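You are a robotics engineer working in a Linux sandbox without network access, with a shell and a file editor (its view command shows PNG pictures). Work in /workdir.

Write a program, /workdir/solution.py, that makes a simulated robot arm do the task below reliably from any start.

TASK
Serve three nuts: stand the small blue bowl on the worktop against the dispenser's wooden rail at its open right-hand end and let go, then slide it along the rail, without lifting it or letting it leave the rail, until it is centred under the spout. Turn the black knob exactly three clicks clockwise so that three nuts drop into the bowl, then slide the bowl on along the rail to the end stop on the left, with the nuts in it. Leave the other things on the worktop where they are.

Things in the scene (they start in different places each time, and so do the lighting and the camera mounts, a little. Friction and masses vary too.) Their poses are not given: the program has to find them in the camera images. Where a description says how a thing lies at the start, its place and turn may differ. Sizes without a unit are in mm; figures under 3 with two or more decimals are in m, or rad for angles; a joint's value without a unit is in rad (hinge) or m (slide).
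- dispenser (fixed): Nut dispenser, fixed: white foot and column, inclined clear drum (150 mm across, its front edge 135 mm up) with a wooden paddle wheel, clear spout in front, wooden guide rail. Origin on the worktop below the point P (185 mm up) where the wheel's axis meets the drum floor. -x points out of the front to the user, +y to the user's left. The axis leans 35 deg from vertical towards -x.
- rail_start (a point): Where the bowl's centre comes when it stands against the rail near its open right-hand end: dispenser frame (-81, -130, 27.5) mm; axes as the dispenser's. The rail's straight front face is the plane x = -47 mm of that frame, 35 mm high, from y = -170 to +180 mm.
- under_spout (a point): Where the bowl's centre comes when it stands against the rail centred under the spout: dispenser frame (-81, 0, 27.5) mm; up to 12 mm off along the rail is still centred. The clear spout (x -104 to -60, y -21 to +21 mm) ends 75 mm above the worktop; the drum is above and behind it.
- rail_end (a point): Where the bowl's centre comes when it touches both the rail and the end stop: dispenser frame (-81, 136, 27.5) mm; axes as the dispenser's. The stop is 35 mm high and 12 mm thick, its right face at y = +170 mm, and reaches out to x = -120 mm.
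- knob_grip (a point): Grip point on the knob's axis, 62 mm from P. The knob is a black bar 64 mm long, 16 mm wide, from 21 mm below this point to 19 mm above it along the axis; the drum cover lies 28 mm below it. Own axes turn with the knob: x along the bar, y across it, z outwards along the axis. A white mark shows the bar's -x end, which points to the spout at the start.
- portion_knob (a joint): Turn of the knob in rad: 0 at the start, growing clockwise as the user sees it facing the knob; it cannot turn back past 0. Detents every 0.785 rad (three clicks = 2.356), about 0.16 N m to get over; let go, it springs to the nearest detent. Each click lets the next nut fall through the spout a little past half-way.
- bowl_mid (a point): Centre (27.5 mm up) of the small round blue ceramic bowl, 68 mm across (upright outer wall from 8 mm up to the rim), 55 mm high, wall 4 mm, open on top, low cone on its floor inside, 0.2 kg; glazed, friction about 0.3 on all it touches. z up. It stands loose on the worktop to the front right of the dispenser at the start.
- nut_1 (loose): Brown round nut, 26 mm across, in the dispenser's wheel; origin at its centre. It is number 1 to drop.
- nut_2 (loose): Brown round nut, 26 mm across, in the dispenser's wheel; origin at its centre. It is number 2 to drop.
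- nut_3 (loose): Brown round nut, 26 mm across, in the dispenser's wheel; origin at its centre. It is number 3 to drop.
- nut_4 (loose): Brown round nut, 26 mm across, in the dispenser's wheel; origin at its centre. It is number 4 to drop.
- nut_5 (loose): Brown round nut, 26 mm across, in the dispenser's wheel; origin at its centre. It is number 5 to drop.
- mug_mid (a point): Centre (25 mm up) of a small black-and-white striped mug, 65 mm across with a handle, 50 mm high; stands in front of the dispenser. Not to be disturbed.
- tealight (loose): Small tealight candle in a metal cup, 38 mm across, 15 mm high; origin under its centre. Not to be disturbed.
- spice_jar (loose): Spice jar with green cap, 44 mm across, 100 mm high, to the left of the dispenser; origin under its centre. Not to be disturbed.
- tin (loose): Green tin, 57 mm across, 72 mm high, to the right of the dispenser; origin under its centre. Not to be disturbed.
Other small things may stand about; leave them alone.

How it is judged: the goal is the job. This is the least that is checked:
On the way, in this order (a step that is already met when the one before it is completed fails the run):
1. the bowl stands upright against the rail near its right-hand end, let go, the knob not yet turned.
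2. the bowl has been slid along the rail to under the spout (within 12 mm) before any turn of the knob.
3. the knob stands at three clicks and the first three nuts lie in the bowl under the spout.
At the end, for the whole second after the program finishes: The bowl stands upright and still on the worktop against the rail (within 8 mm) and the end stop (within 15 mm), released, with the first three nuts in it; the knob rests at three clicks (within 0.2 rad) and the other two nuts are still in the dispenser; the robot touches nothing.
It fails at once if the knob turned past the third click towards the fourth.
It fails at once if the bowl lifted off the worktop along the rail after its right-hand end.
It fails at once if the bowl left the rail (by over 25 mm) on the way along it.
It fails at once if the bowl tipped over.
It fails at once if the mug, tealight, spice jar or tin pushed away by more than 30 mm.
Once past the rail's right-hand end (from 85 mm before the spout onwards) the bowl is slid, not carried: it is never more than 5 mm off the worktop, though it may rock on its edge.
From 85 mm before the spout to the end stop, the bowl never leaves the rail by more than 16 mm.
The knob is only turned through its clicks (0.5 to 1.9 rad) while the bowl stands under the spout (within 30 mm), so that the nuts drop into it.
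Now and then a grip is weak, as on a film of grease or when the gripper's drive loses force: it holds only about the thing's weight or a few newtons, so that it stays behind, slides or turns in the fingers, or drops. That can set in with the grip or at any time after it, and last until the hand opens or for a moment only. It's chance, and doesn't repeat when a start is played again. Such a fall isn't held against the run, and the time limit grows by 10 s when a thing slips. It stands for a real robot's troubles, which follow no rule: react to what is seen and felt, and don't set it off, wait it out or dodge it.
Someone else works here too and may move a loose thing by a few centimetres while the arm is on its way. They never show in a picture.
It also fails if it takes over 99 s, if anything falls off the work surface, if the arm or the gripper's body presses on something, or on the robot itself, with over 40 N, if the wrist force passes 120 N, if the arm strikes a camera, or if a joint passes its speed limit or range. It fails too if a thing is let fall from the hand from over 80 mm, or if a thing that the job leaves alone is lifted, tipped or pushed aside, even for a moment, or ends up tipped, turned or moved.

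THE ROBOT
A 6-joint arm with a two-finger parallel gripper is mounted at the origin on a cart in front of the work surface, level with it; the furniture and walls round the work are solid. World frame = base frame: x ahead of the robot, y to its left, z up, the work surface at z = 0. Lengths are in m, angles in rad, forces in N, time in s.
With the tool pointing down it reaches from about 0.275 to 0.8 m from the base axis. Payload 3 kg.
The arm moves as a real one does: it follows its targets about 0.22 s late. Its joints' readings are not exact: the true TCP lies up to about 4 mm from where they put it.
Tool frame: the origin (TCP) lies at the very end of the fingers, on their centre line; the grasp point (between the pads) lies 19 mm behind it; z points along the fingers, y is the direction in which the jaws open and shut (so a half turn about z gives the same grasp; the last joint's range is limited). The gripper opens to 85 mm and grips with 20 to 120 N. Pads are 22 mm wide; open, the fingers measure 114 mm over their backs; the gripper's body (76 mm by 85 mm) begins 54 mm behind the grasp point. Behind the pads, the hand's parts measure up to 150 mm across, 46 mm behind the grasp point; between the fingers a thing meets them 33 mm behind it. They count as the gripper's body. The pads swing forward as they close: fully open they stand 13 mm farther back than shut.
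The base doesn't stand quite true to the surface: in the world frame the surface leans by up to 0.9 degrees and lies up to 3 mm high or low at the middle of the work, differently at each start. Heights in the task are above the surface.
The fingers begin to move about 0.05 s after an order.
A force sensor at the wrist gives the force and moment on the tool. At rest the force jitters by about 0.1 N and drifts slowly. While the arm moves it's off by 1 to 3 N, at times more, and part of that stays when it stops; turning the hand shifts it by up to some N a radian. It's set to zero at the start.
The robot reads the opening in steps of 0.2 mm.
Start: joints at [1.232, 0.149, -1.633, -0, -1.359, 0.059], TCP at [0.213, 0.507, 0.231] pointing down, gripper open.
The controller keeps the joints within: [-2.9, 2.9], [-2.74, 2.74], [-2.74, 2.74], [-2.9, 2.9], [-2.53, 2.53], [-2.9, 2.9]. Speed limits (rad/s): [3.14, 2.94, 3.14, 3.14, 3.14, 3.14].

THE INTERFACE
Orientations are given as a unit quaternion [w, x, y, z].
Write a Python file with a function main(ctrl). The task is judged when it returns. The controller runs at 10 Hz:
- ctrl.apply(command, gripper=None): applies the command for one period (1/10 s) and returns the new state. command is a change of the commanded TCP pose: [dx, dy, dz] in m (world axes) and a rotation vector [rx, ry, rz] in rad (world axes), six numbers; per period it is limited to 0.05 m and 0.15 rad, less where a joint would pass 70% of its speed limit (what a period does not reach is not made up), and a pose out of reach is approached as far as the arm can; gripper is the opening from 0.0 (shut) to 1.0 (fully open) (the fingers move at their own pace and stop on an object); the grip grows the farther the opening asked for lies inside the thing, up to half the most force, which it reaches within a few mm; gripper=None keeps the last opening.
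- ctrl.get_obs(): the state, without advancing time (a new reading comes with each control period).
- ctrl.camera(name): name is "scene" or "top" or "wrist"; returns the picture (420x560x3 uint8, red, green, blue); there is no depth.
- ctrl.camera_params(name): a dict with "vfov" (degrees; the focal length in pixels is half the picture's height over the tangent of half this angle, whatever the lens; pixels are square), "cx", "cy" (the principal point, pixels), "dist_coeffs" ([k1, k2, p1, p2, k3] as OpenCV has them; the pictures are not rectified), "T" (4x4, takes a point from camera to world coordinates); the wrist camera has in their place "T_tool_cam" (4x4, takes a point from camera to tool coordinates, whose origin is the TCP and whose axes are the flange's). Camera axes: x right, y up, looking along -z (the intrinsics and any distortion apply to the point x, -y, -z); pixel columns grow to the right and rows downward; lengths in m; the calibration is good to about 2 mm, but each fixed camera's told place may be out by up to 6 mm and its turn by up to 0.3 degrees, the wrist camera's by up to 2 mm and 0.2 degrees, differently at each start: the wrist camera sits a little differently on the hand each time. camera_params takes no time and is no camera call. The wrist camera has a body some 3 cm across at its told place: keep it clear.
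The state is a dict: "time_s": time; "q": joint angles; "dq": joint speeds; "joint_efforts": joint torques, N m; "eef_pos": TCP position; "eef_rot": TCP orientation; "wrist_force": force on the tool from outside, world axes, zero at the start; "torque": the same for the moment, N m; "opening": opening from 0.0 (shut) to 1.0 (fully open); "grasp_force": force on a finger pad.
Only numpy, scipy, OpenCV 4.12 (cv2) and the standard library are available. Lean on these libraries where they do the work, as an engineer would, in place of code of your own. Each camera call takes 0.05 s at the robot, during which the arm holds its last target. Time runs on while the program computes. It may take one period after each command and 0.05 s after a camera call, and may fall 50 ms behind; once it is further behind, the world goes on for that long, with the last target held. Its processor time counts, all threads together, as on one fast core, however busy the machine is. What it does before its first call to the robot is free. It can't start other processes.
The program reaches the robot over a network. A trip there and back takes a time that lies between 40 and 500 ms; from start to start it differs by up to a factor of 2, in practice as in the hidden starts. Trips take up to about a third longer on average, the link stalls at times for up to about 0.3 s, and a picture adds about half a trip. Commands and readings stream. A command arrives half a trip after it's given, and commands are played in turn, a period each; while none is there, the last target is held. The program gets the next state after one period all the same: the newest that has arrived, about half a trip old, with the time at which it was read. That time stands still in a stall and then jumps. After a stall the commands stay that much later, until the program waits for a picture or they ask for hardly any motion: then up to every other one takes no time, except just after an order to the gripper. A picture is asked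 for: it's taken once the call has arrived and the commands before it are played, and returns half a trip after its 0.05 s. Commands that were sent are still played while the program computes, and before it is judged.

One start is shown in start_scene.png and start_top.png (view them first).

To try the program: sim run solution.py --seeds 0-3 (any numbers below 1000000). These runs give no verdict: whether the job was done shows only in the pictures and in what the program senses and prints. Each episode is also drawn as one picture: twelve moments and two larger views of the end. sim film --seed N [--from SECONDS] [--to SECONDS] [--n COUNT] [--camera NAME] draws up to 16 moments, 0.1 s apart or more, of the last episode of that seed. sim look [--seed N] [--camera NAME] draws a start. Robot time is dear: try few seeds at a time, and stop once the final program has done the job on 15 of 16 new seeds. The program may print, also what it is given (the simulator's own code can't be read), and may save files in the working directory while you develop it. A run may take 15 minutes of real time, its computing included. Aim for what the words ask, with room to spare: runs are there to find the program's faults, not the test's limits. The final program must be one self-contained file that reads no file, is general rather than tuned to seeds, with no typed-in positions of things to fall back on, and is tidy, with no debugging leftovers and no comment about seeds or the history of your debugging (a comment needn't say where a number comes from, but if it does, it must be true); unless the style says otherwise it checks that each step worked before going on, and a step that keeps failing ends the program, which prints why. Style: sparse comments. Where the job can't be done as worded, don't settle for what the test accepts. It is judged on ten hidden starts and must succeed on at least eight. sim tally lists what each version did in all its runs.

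View /workdir/start_scene.png

View /workdir/start_top.png

```bash
cd /workdir; ls -la; sim --help; sim run --help; sim film --help; sim look --help; nproc; python3 -c "import cv2,scipy,numpy;print(cv2.__version__,scipy.__version__,numpy.__version__)"
```

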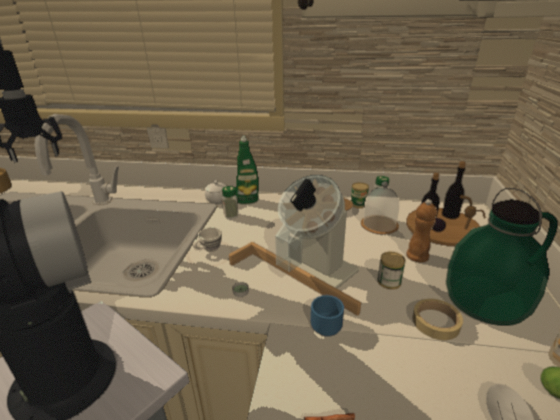

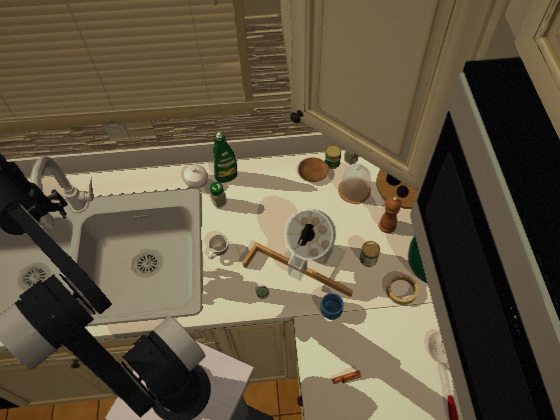

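```text
total 704
drwxr-xr-x  3 agent agent   4096 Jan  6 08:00 .
drwxr-xr-x 23 root  root    4096 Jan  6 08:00 ..
drwxr-xr-x  2 agent agent   4096 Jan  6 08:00 pics
-rw-r--r--  1 agent agent 321959 Jan  1  1970 start_scene.png
-rw-r--r--  1 agent agent 381037 Jan  1  1970 start_top.png
usage: sim [-h] {run,look,film,tally} ...

positional arguments:
  {run,look,film,tally}

options:
  -h, --help            show this help message and exit
usage: sim run [-h] [--seeds SEEDS] [--film] program

positional arguments:
  program

options:
  -h, --help     show this help message and exit
  --seeds SEEDS
  --film
usage: sim film [-h] [--seed SEED] [--from START] [--to STOP] [--n N]
                [--camera CAMERA]

options:
  -h, --help       show this help message and exit
  --seed SEED
  --from START
  --to STOP
  --n N
  --camera CAMERA
usage: sim look [-h] [--seed SEED] [--camera CAMERA]

options:
  -h, --help       show this help message and exit
  --seed SEED
  --camera CAMERA
4
4.12.0 1.16.1 2.3.5
```

```bash
cd /workdir; mkdir -p d; cat > probe.py <<'E'
import numpy as np, cv2, pickle, time, os
def main(ctrl):
    o=ctrl.get_obs(); print(o)
    D={'obs':o}
    for n in ['scene','top','wrist']:
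        D[n]=ctrl.camera(n); D[n+'_p']=ctrl.camera_params(n); print(n,D[n+'_p'], ctrl.get_obs()['time_s'])
    k=len([f for f in os.listdir('/workdir/d') if f.startswith('p')])
    pickle.dump(D,open(f'/workdir/d/p{k}.pkl','wb'))
E
sim run probe.py --seeds 0-0; ls d pics; sim tally
```

```text
seed 0: ran (1.81 s)
  peaks (forces smoothed over 0.04 s; joint_speed as a share of its limit): {'wrist_N': 0.02, 'joint_speed': 0.0}
  printed:
    {'time_s': 0.0, 'q': array([ 1.23188567e+00,  1.49603173e-01, -1.63351153e+00,  8.60671160e-05,
           -1.35949768e+00,  5.88574987e-02]), 'dq': array([ 0.00096197, -0.00050746, -0.00168909, -0.00091334, -0.00160109,
           -0.00030552]), 'joint_efforts': array([-2.40235431e-02, -3.49475390e+01,  2.53007881e+01, -7.22934728e-01,
           -2.36237184e-02,  1.19211164e-02]), 'eef_pos': array([0.21295301, 0.50684756, 0.23076733]), 'eef_rot': array([ 2.73070337e-04,  8.32879951e-01,  5.53453454e-01, -4.32623944e-04]), 'wrist_force': array([0., 0., 0.]), 'torque': array([-6.11647058e-05, -8.60606952e-04,  5.20590095e-04]), 'grasp_force': 0.0, 'opening': 0.9997189695550351}
    scene {'vfov': 60.46774110857114, 'cx': 280.59518329520523, 'cy': 212.15513052235275, 'dist_coeffs': array([0.00646907, 0.        , 0.        , 0.        , 0.        ]), 'T': array([[ 0.61831356,  0.37043079, -0.69315898, -0.09087334],
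           [-0.7850882 ,  0.25026942, -0.56657015, -0.60216903],
           [-0.03639853,  0.89450894,  0.44556581,  0.54983567],
           [ 0.        ,  0.        ,  0.        ,  1.        ]])} 0.1333
    top {'vfov': 43.549870566020594, 'cx': 290.7303377304416, 'cy': 220.44447856978124, 'dist_coeffs': array([0.01045717, 0.        , 0.        , 0.        , 0.        ]), 'T': array([[ 0.43340896,  0.77083014, -0.46688068, -0.1875041 ],
           [-0.90118334,  0.36781728, -0.22930118, -0.43345345],
           [-0.00502548,  0.52012628,  0.85407458,  1.50569153],
           [ 0.        ,  0.        ,  0.        ,  1.        ]])} 0.2667
    wrist {'vfov': 49.56472229708249, 'cx': 282.8748729114136, 'cy': 216.90779158089802, 'dist_coeffs': array([-0.01559826,  0.        ,  0.        ,  0.        ,  0.        ]), 'T_tool_cam': array([[ 8.89507496e-04,  9.52598822e-01,  3.04228029e-01,
             7.77983764e-02],
           [ 9.99999458e-01, -1.01179136e-03,  2.44304394e-04,
            -1.90190215e-02],
           [ 5.40539369e-04,  3.04227647e-01, -9.52599206e-01,
            -1.42613124e-01],
           [ 0.00000000e+00,  0.00000000e+00,  0.00000000e+00,
             1.00000000e+00]])} 0.4667
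1 run
d:
p0.pkl

pics:
version 1, probe.py: 1 runs, on seeds 0; peak wrist force 0 N, highest fall 0 mm, largest shift of a thing to be left alone 0 mm
The program as it stands hasn't run.
```

```bash
cd /workdir; for s in 1 2 3 4 5 6; do for c in scene top; do sim look --seed $s --camera $c; done; done; sim look --seed 0 --camera wrist; ls pics; sim tally
```

```text
picture: /workdir/pics/look_1.png
picture: /workdir/pics/look_2.png
picture: /workdir/pics/look_3.png
picture: /workdir/pics/look_4.png
picture: /workdir/pics/look_5.png
picture: /workdir/pics/look_6.png
picture: /workdir/pics/look_7.png
picture: /workdir/pics/look_8.png
picture: /workdir/pics/look_9.png
picture: /workdir/pics/look_10.png
picture: /workdir/pics/look_11.png
picture: /workdir/pics/look_12.png
picture: /workdir/pics/look_13.png
look_1.png
look_10.png
look_11.png
look_12.png
look_13.png
look_2.png
look_3.png
look_4.png
look_5.png
look_6.png
look_7.png
look_8.png
look_9.png
version 1, probe.py: 1 runs, on seeds 0; peak wrist force 0 N, highest fall 0 mm, largest shift of a thing to be left alone 0 mm
The program as it stands hasn't run.
```

```bash
cd /workdir; python3 -c "
import cv2,numpy as np
I=[cv2.imread(f'pics/look_{i}.png') for i in range(1,14)]
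print([i.shape for i in I])
cv2.imwrite('m_scene.png',np.vstack([np.hstack(I[0:6:2]),np.hstack(I[6:12:2])]))
cv2.imwrite('m_top.png',np.vstack([np.hstack(I[1:6:2]),np.hstack(I[7:12:2])]))
a=cv2.imread('start_scene.png')[150:360,180:440]; b=cv2.imread('start_top.png')[160:370,180:440]
cv2.imwrite('z.png',cv2.resize(np.hstack([a,b]),None,fx=3.6,fy=3.6,interpolation=cv2.INTER_CUBIC))
"
```

View /workdir/m_scene.png

View /workdir/m_top.png

View /workdir/z.png

View /workdir/pics/look_13.png

```text
[(420, 560, 3), (420, 560, 3), (420, 560, 3), (420, 560, 3), (420, 560, 3), (420, 560, 3), (420, 560, 3), (420, 560, 3), (420, 560, 3), (420, 560, 3), (420, 560, 3), (420, 560, 3), (420, 560, 3)]
```

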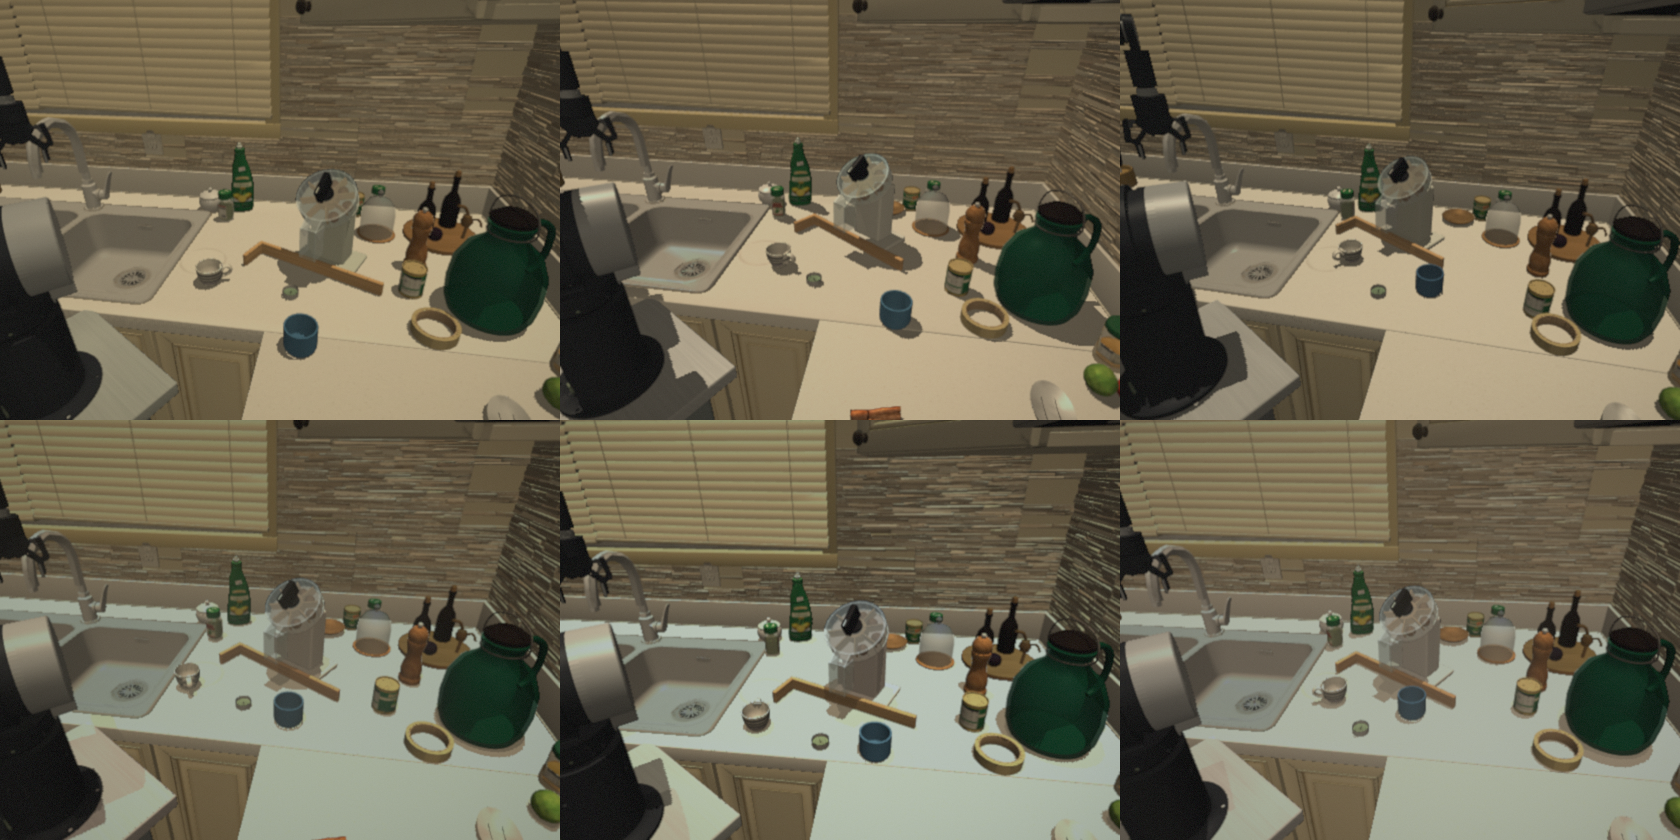

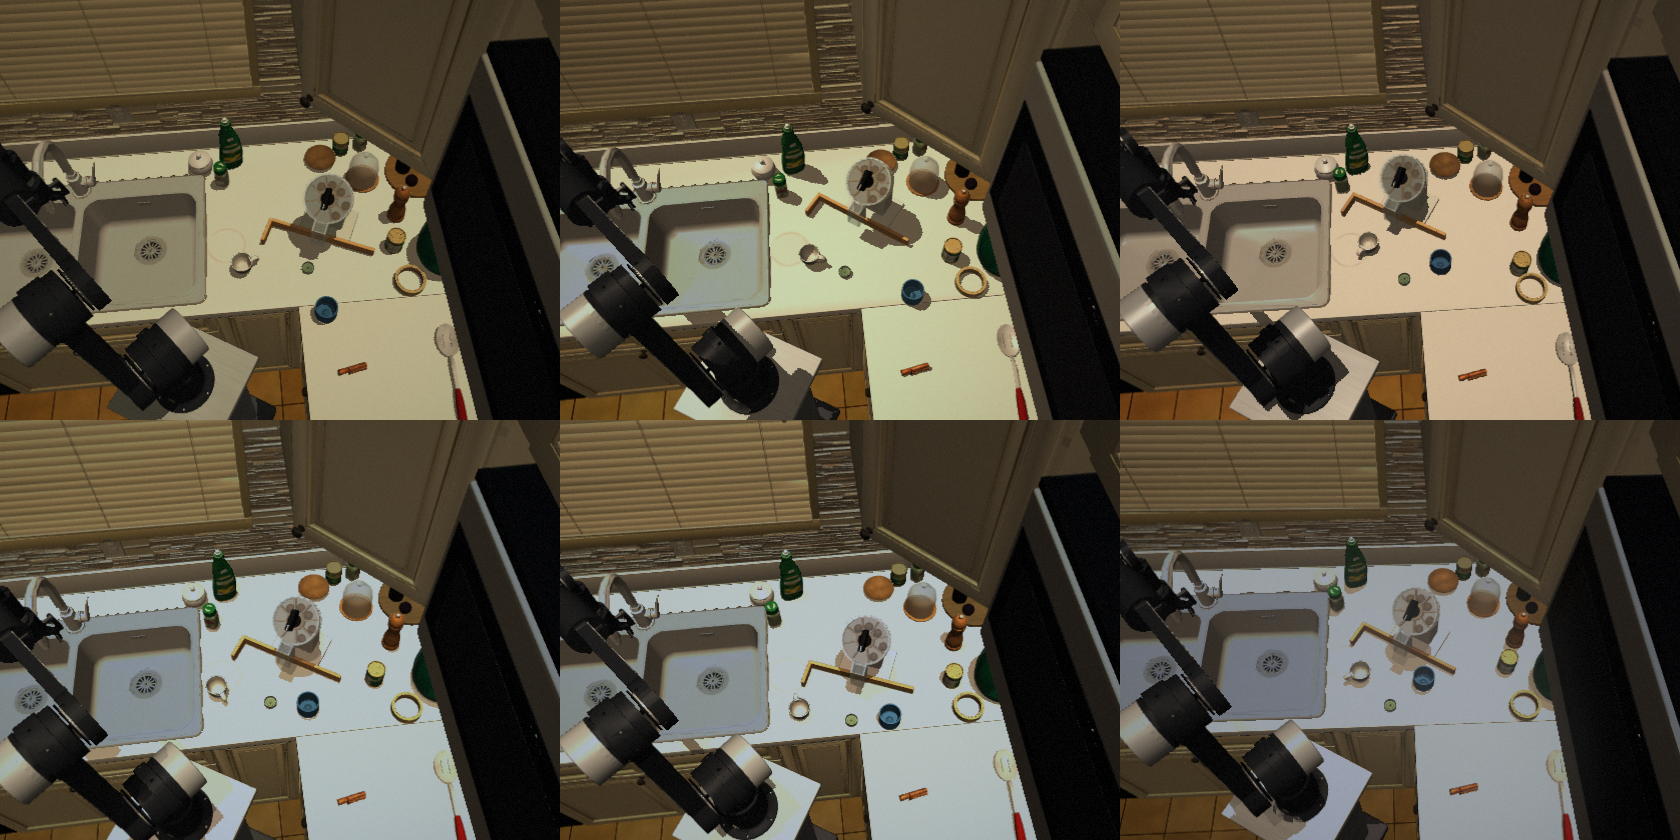

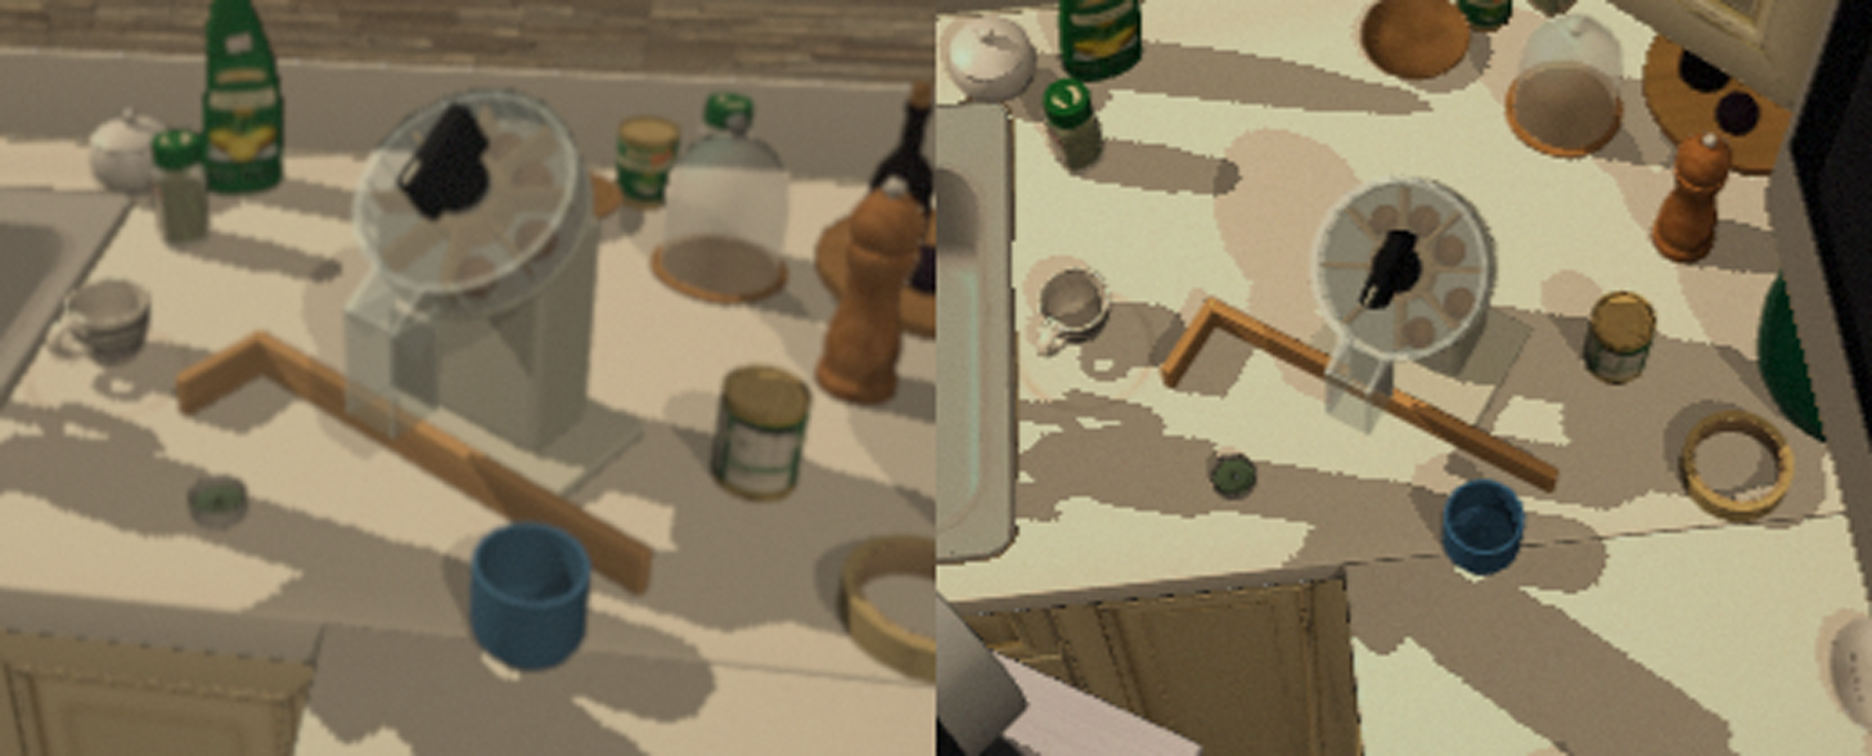

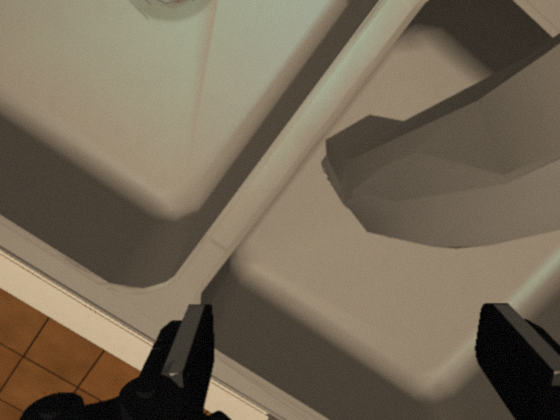

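```bash
cd /workdir; cat > util.py <<'E'
import numpy as np, cv2, pickle
def proj(p,P,T=None):
    T=p['T'] if T is None else T
    c=(np.asarray(P,float).reshape(-1,3)-T[:3,3])@T[:3,:3]
    x=c[:,0]/-c[:,2]; y=c[:,1]/c[:,2]
    k=1+p['dist_coeffs'][0]*(x*x+y*y); f=210/np.tan(np.radians(p['vfov'])/2)
    return np.c_[p['cx']+f*x*k,p['cy']+f*y*k]
def ortho(im,p,z,T=None,x=(-0.1,0.95),y=(-0.6,0.7),r=0.0015):
    X,Y=np.meshgrid(np.arange(x[1],x[0],-r),np.arange(y[1],y[0],-r),indexing='ij')
    uv=proj(p,np.c_[X.ravel(),Y.ravel(),np.full(X.size,z)],T).reshape(*X.shape,2).astype('f')
    o=cv2.remap(im,uv[...,0],uv[...,1],cv2.INTER_LINEAR)[...,::-1].copy()
    for a in np.arange(-1,1.1,.1):
        i=int((x[1]-a)/r); j=int((y[1]-a)/r)
        cv2.line(o,(0,i),(2000,i),(0,0,255),1); cv2.line(o,(j,0),(j,2000),(0,0,255),1)
        cv2.putText(o,f'{a:.1f}',(0,i),0,.4,(255,0,0)); cv2.putText(o,f'{a:.1f}',(j,12),0,.4,(255,0,0))
    return o
E
python3 -c "
from util import *
D=pickle.load(open('d/p0.pkl','rb'))
cv2.imwrite('z.png',np.hstack([ortho(D['top'],D['top_p'],0.0),ortho(D['scene'],D['scene_p'],0.0)]))
"
```

View /workdir/z.png

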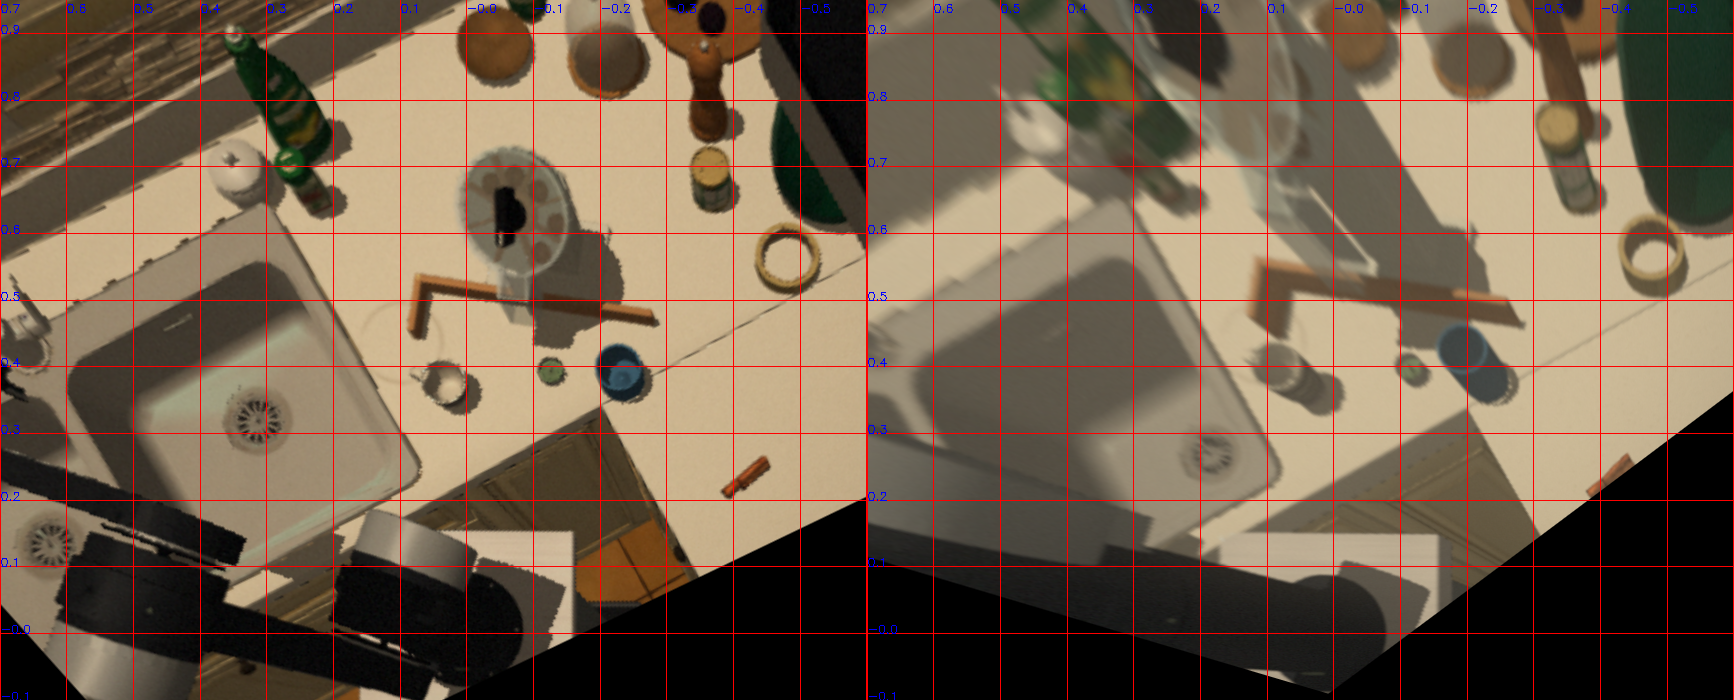

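```bash
cd /workdir; python3 -c "
from util import *
D=pickle.load(open('d/p0.pkl','rb'))
cv2.imwrite('z.png',cv2.resize(np.hstack([D['scene'],D['top']])[...,::-1],None,fx=1.7,fy=1.7,interpolation=cv2.INTER_CUBIC))
"
```

View /workdir/z.png

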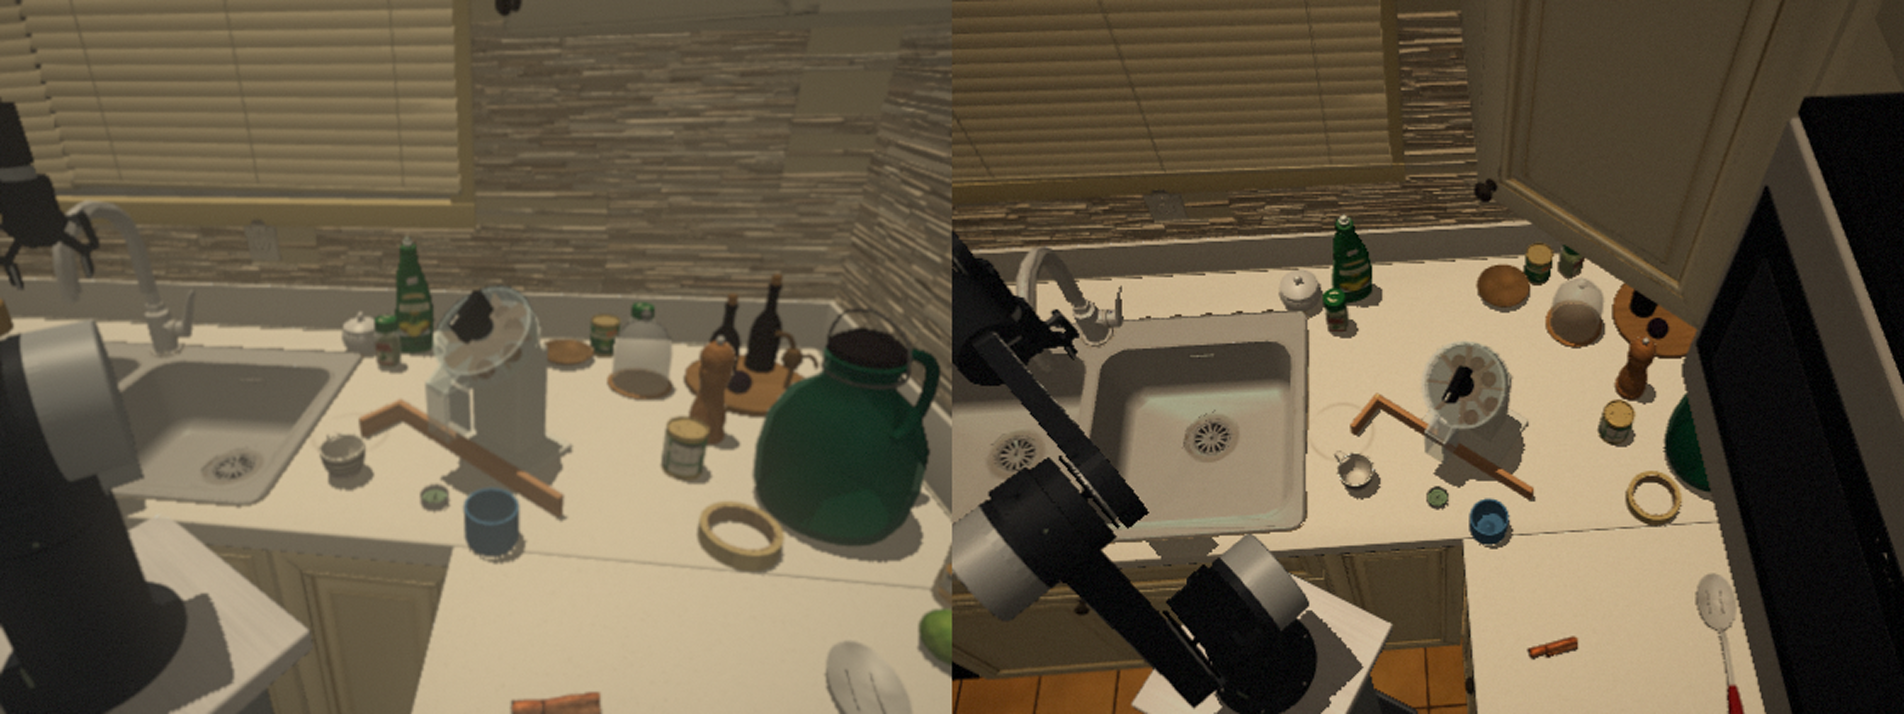

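```bash
cd /workdir; cat >> util.py <<'E'
def ray(p,uv,T=None):
    T=p['T'] if T is None else T
    f=210/np.tan(np.radians(p['vfov'])/2)
    d=T[:3,:3]@np.array([(uv[0]-p['cx'])/f,-(uv[1]-p['cy'])/f,-1]); return T[:3,3],d/np.linalg.norm(d)
def tri(*rs):
    A=sum(np.eye(3)-np.outer(d,d) for o,d in rs); b=sum((np.eye(3)-np.outer(d,d))@o for o,d in rs)
    return np.linalg.solve(A,b)
E
python3 -c "
from util import *
D=pickle.load(open('d/p0.pkl','rb'))
for n,a,b in [('cab',(508,5),(1486,190)),('taptop',(100,205),(1045,252)),('taptip',(70,300),(1030,320)),('knob',(468,305),(1458,380)),('corner',(400,404),(1377,398)),('rend',(558,499),(1530,490)),('stop',(363,420),(1354,427)),('mug',(342,443),(1356,468)),('tea',(434,492),(1437,495)),('bowl',(491,505),(1489,518))]:
  print(n,tri(ray(D['scene_p'],np.array(a)/1.7),ray(D['top_p'],(np.array(b)-[952,0])/1.7)).round(3))
"
```

```text
cab [ 0.593 -0.113  0.602]
taptop [0.361 0.589 0.342]
taptip [0.294 0.657 0.176]
knob [ 0.493 -0.118  0.256]
corner [0.512 0.058 0.035]
rend [ 0.467 -0.276  0.024]
stop [0.437 0.066 0.04 ]
mug [0.356 0.016 0.061]
tea [ 0.388 -0.128  0.019]
bowl [ 0.374 -0.236  0.058]
```

```bash
cd /workdir; cat > probe.py <<'E'
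import numpy as np, cv2, pickle, time, os
from scipy.spatial.transform import Rotation as Rot
def main(ctrl):
    o=ctrl.get_obs(); L=[];S=[]
    st={'p':o['eef_pos'].copy(),'R':Rot.from_quat(np.roll(o['eef_rot'],-1))}
    def snap(n):
        im=ctrl.camera(n); S.append((n,im,ctrl.camera_params(n),ctrl.get_obs()))
    def hand(yaw,tilt): return Rot.from_euler('ZY',[yaw,-tilt])*Rot.from_euler('x',np.pi)
    def move(p,R,T,wait=0,g=None):
        n=int(T*10); s=np.diff((1-np.cos(np.linspace(0,np.pi,n+1)))/2)
        dp=np.array(p)-st['p']; dr=(R*st['R'].inv()).as_rotvec()
        for a in list(s)+[0]*wait:
            o=ctrl.apply(np.r_[dp*a,dr*a],g); st['p']=st['p']+dp*a; st['R']=Rot.from_rotvec(dr*a)*st['R']
            L.append((o,st['p'].copy(),st['R'].as_matrix()))
        print(np.round(o['time_s'],2),o['q'].round(2),(o['eef_pos']-st['p']).round(4),o['wrist_force'].round(1))
    snap('scene');snap('top')
    move([.28,.28,.29],hand(.7,0),1.8)
    move([.40,-.1,.29],hand(-.2,0.2),2.2,10); snap('wrist')
    move([.38,-.1,.27],hand(-.2,0.5),1.2,10); snap('wrist')
    move([.38,-.22,.2],hand(-.0,0.35),1.2,10,0.); snap('wrist');snap('scene')
    move([.40,-.22,.13],hand(-.2,0.0),1.2,10,1.); snap('wrist');snap('scene')
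    move([.40,-.22,.15],hand(.4,0.7),1.8,10,0.); snap('wrist');snap('scene');snap('top')
    pickle.dump((L,S),open(f'/workdir/d/k0.pkl','wb'))
E
sim run probe.py --seeds 0-0; python3 -c "
from util import *
L,S=pickle.load(open('d/k0.pkl','rb'))
I=[s[1][...,::-1] for s in S[2:]]
cv2.imwrite('z.png',np.vstack([np.hstack(I[i:i+3]) for i in (0,3,6)]))"
```

View /workdir/z.png

```text
seed 0: ran (17.65 s)
  peaks (forces smoothed over 0.04 s; joint_speed as a share of its limit): {'wrist_N': 0.59, 'joint_speed': 0.43}
  printed:
    2.09 [ 0.91 -0.26 -1.92  0.   -1.48  0.17] [-0.0056  0.0209 -0.0042] [ 0.3 -0.1 -0.2]
    5.3 [-0.16 -0.43 -2.05 -0.01 -1.32  0.04] [0.     0.0002 0.0005] [ 0.4 -0.6 -0.1]
    7.7 [-0.16 -0.78 -2.36 -0.02 -1.07  0.05] [-0.0001 -0.0004  0.0005] [ 0.6 -0.5  0.3]
    10.08 [-0.59 -0.38 -2.2   0.22 -1.04 -0.68] [0.0001 0.0002 0.0005] [ 0.5 -0.5  0.3]
    12.62 [-0.43 -0.01 -2.01  0.   -1.14 -0.23] [0.0001 0.0002 0.0005] [ 0.6 -0.6  0. ]
    15.8 [-0.91 -0.18 -2.22  0.8  -1.06 -1.7 ] [0.0001 0.0002 0.0006] [ 0.4 -0.3  0.3]
seed 0 drawn, picture: /workdir/pics/film_2_0.png
1 run
```

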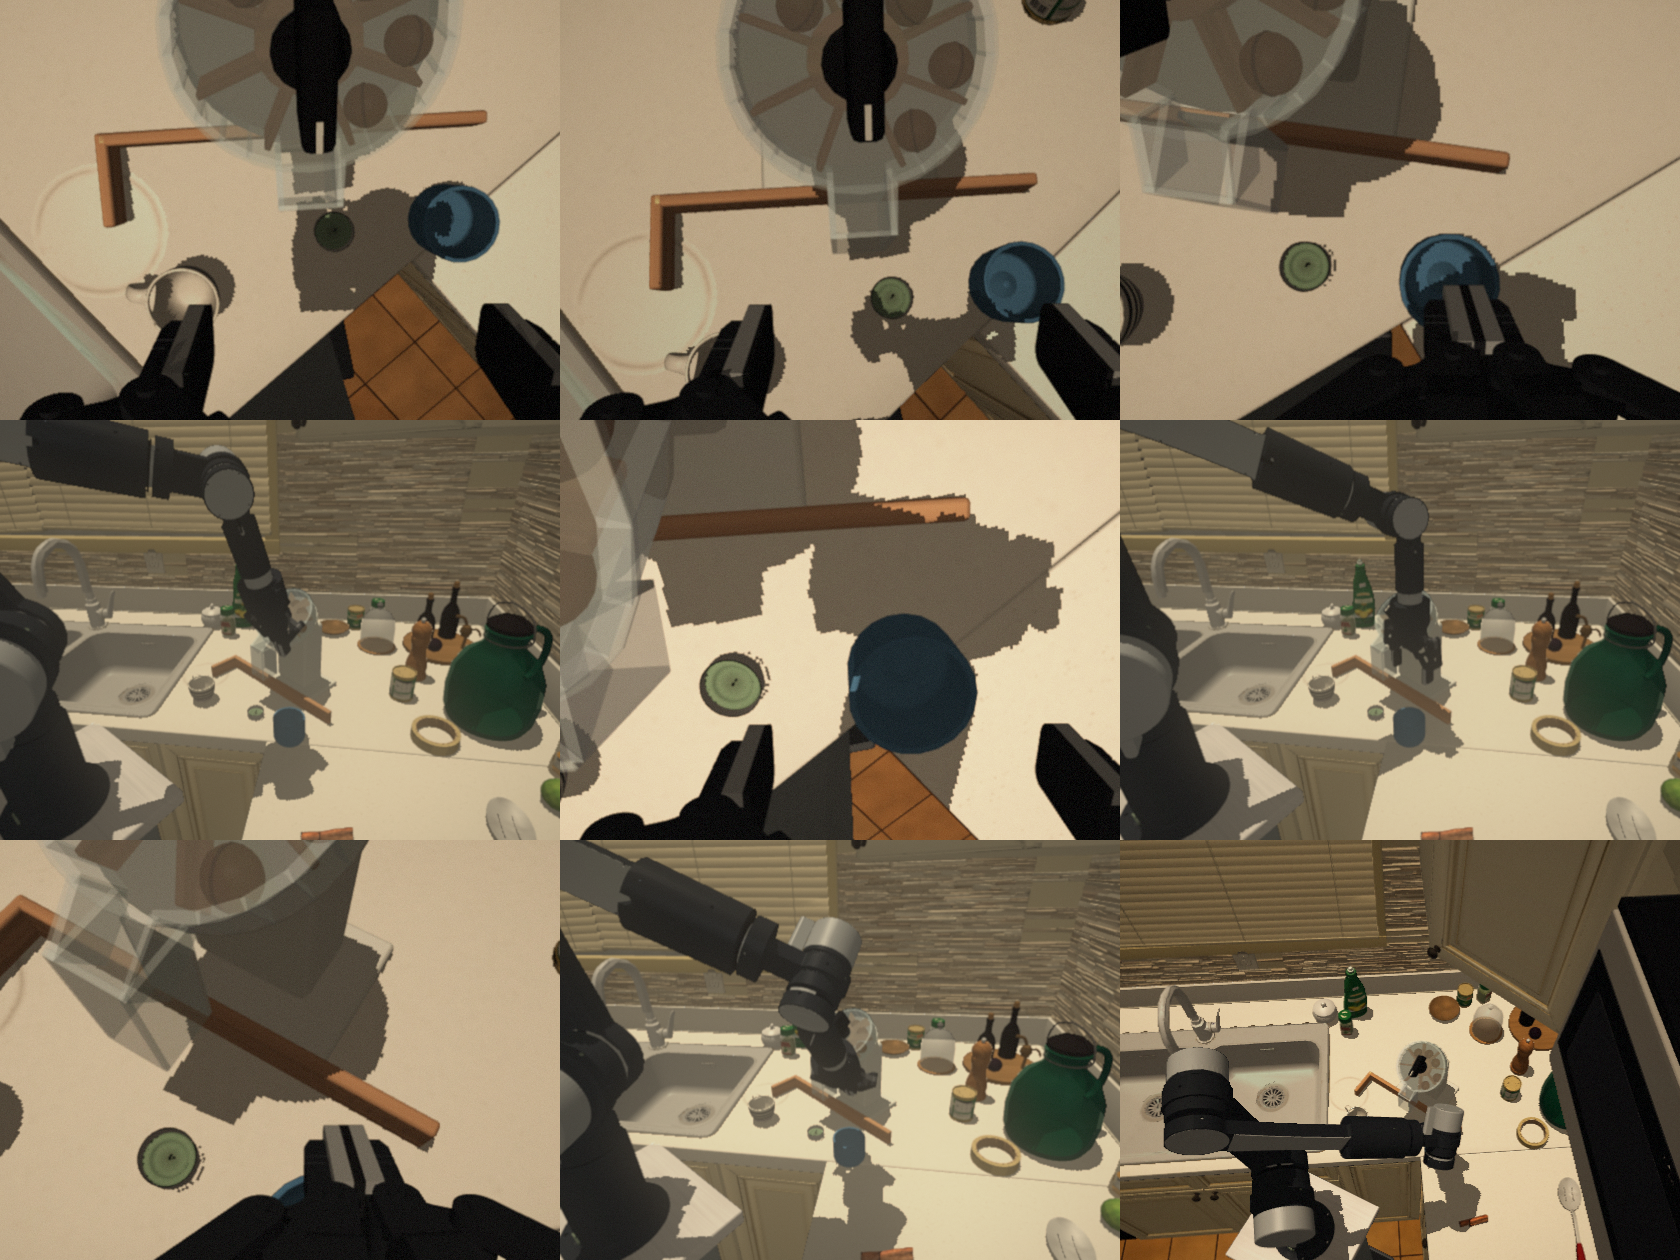

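```bash
cd /workdir; cat > kin.py <<'E'
import numpy as np, pickle
from scipy.spatial.transform import Rotation as Rot
from scipy.optimize import least_squares
def fk(q,g,pts=False):
    d1,a1,l2,l3,a3,dy,l6,a6=g
    R1=Rot.from_euler('z',q[0]).as_matrix()
    Ry=lambda a:Rot.from_euler('y',a).as_matrix(); Rz=lambda a:Rot.from_euler('z',a).as_matrix()
    p1=R1@[a1,dy,d1]; R2=R1@Ry(q[1]); p2=p1+R2@[0,0,l2]; R3=R2@Ry(-q[2]); p3=p2+R3@[a3,0,l3]
    R5=R3@Rz(q[3])@Ry(-q[4]); p=p3+R5@[a6,0,l6]; R=R5@Rz(q[5]+np.pi)
    return (p1,p2,p3,p) if pts else (p,R)
if __name__=='__main__':
    L,S=pickle.load(open('d/k0.pkl','rb'))
    O=[l[0] for l in L]
    r=least_squares(lambda g:np.concatenate([fk(o['q'],g)[0]-o['eef_pos'] for o in O]),[.2,0,.4,.4,0,0,.3,0])
    print(r.x.round(4),np.abs(r.fun).max())
    print(max(Rot.from_matrix(fk(o['q'],r.x)[1].T@Rot.from_quat(np.roll(o['eef_rot'],-1)).as_matrix()).magnitude() for o in O))
    for l in L[18:52]: print(round(l[0]['time_s'],2),l[1].round(4),(l[0]['eef_pos']-l[1]).round(4),l[0]['wrist_force'].round(1),l[0]['opening'])
    print([ (round(l[0]['time_s'],2),round(l[0]['opening'],3)) for l in L[72:110]])
    print([s[3]['time_s'] for s in S])
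E
python3 kin.py
```

```text
[ 0.2957 -0.0352  0.3892  0.5572  0.0152 -0.0317  0.3209  0.0121] 0.01895032980395875
2.4584021781031416e-10
2.18 [0.2806 0.2781 0.29  ] [-0.0038  0.0144 -0.0022] [-0.4 -0.  -0.4] 0.9997189695550351
2.3 [0.2824 0.2723 0.29  ] [-0.0036  0.0131 -0.0005] [0.2 0.5 0.4] 0.9997189695550351
2.4 [0.2854 0.2628 0.29  ] [-0.0056  0.019   0.0001] [ 0.2  0.1 -0.5] 0.9997189695550351
2.49 [0.2895 0.2498 0.29  ] [-0.0089  0.0289  0.0001] [-0.3  0.2 -0.5] 0.9997189695550351
2.59 [0.2947 0.2336 0.29  ] [-0.0128  0.0398  0.    ] [-0.4  0.2 -0. ] 0.9997189695550351
2.69 [0.3007 0.2144 0.29  ] [-0.016   0.05    0.0001] [-0.3  0.3 -0.3] 0.9997189695550351
2.8 [0.3076 0.1927 0.29  ] [-0.0186  0.0581  0.0003] [ 1.   0.3 -1.2] 0.9997189695550351
2.89 [0.3151 0.1689 0.29  ] [-0.0218  0.0677  0.0004] [ 0.2 -1.   0.6] 0.9997189695550351
2.99 [0.3231 0.1435 0.29  ] [-0.0245  0.0749  0.0005] [ 0.1 -1.4  0.3] 0.9997189695550351
3.09 [0.3315 0.117  0.29  ] [-0.0269  0.0805  0.0005] [0.6 2.1 0.5] 0.9997189695550351
3.2 [0.34 0.09 0.29] [-0.0276  0.0829  0.0005] [-0.2 -0.7 -0.2] 0.9997189695550351
3.29 [0.3485 0.063  0.29  ] [-0.0289  0.0878  0.0005] [ 0.8 -0.4 -0.4] 0.9997189695550351
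3.4 [0.3569 0.0365 0.29  ] [-0.0284  0.0867  0.0005] [-0.4 -1.1  0.8] 0.9997189695550351
3.5 [0.3649 0.0111 0.29  ] [-0.028   0.086   0.0006] [ 1.4  0.3 -1.2] 0.9997189695550351
3.59 [ 0.3724 -0.0127  0.29  ] [-0.0278  0.0856  0.0006] [-0.1  0.3  0. ] 0.9997189695550351
3.68 [ 0.3793 -0.0344  0.29  ] [-0.027   0.0831  0.0007] [ 0.6 -0.9  0.4] 0.9997189695550351
3.8 [ 0.3853 -0.0536  0.29  ] [-0.0242  0.0719  0.0013] [ 1.4 -1.1  0.8] 0.9997189695550351
3.9 [ 0.3905 -0.0698  0.29  ] [-0.0236  0.0633  0.0007] [ 0.9 -1.3 -1.1] 0.9997189695550351
3.99 [ 0.3946 -0.0828  0.29  ] [-0.0228  0.0555 -0.0008] [0.1 0.4 0.7] 0.9997189695550351
4.09 [ 0.3976 -0.0923  0.29  ] [-0.0199  0.0455 -0.0009] [ 0.8 -1.4  0.4] 0.9997189695550351
4.19 [ 0.3994 -0.0981  0.29  ] [-0.0166  0.0342 -0.0007] [ 1.5 -2.   0.3] 0.9997189695550351
4.29 [ 0.4  -0.1   0.29] [-0.0132  0.0222 -0.0008] [ 0.3 -0.7  0.2] 0.9997189695550351
4.38 [ 0.4  -0.1   0.29] [-0.0102  0.0133 -0.0007] [-0.5  0.   0. ] 0.9997189695550351
4.5 [ 0.4  -0.1   0.29] [-0.0049  0.0052  0.    ] [ 0.7 -0.8 -0.2] 0.9997189695550351
4.58 [ 0.4  -0.1   0.29] [-0.0029  0.0024  0.0001] [ 0.7 -0.8 -0.1] 0.9997189695550351
4.68 [ 0.4  -0.1   0.29] [-0.0016  0.001   0.0001] [ 0.2 -1.1  0.2] 0.9997189695550351
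4.8 [ 0.4  -0.1   0.29] [-0.0008  0.0005  0.0003] [ 0.4 -0.6 -0.2] 0.9997189695550351
4.9 [ 0.4  -0.1   0.29] [-0.0004  0.0004  0.0004] [ 0.5 -0.6  0. ] 0.9997189695550351
5.0 [ 0.4  -0.1   0.29] [-0.0002  0.0004  0.0004] [ 0.4 -0.6 -0. ] 0.9997189695550351
5.09 [ 0.4  -0.1   0.29] [-0.0001  0.0003  0.0005] [ 0.4 -0.5 -0.1] 0.9997189695550351
5.18 [ 0.4  -0.1   0.29] [0.     0.0003 0.0005] [ 0.4 -0.6 -0.1] 0.9997189695550351
5.3 [ 0.4  -0.1   0.29] [0.     0.0002 0.0005] [ 0.4 -0.6 -0.1] 0.9997189695550351
5.61 [ 0.3997 -0.1     0.2897] [0.0004 0.0002 0.0009] [ 0.4 -0.6  0.1] 0.9997189695550351
5.69 [ 0.3987 -0.1     0.2887] [0.0015 0.0002 0.0019] [ 0.3 -0.7  0.2] 0.9997189695550351
[(7.98, 1.0), (8.08, 0.896), (8.18, 0.747), (8.27, 0.59), (8.38, 0.391), (8.47, 0.206), (8.57, 0.024), (8.68, 0.0), (8.78, 0.0), (8.88, 0.0), (8.98, 0.0), (9.07, 0.0), (9.18, 0.0), (9.28, 0.0), (9.38, 0.0), (9.45, 0.0), (9.58, 0.0), (9.68, 0.0), (9.78, 0.0), (9.88, 0.0), (9.97, 0.0), (10.08, 0.0), (10.52, 0.0), (10.62, 0.098), (10.72, 0.272), (10.82, 0.448), (10.93, 0.636), (11.03, 0.793), (11.12, 0.951), (11.22, 1.0), (11.32, 1.0), (11.43, 1.0), (11.52, 1.0), (11.63, 1.0), (11.72, 1.0), (11.83, 1.0), (11.93, 1.0), (12.03, 1.0)]
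[0.1333, 0.2667, 5.5083, 7.8833, 10.2583, 10.425, 12.825, 13.0, 15.975, 16.1333, 16.3083]
```

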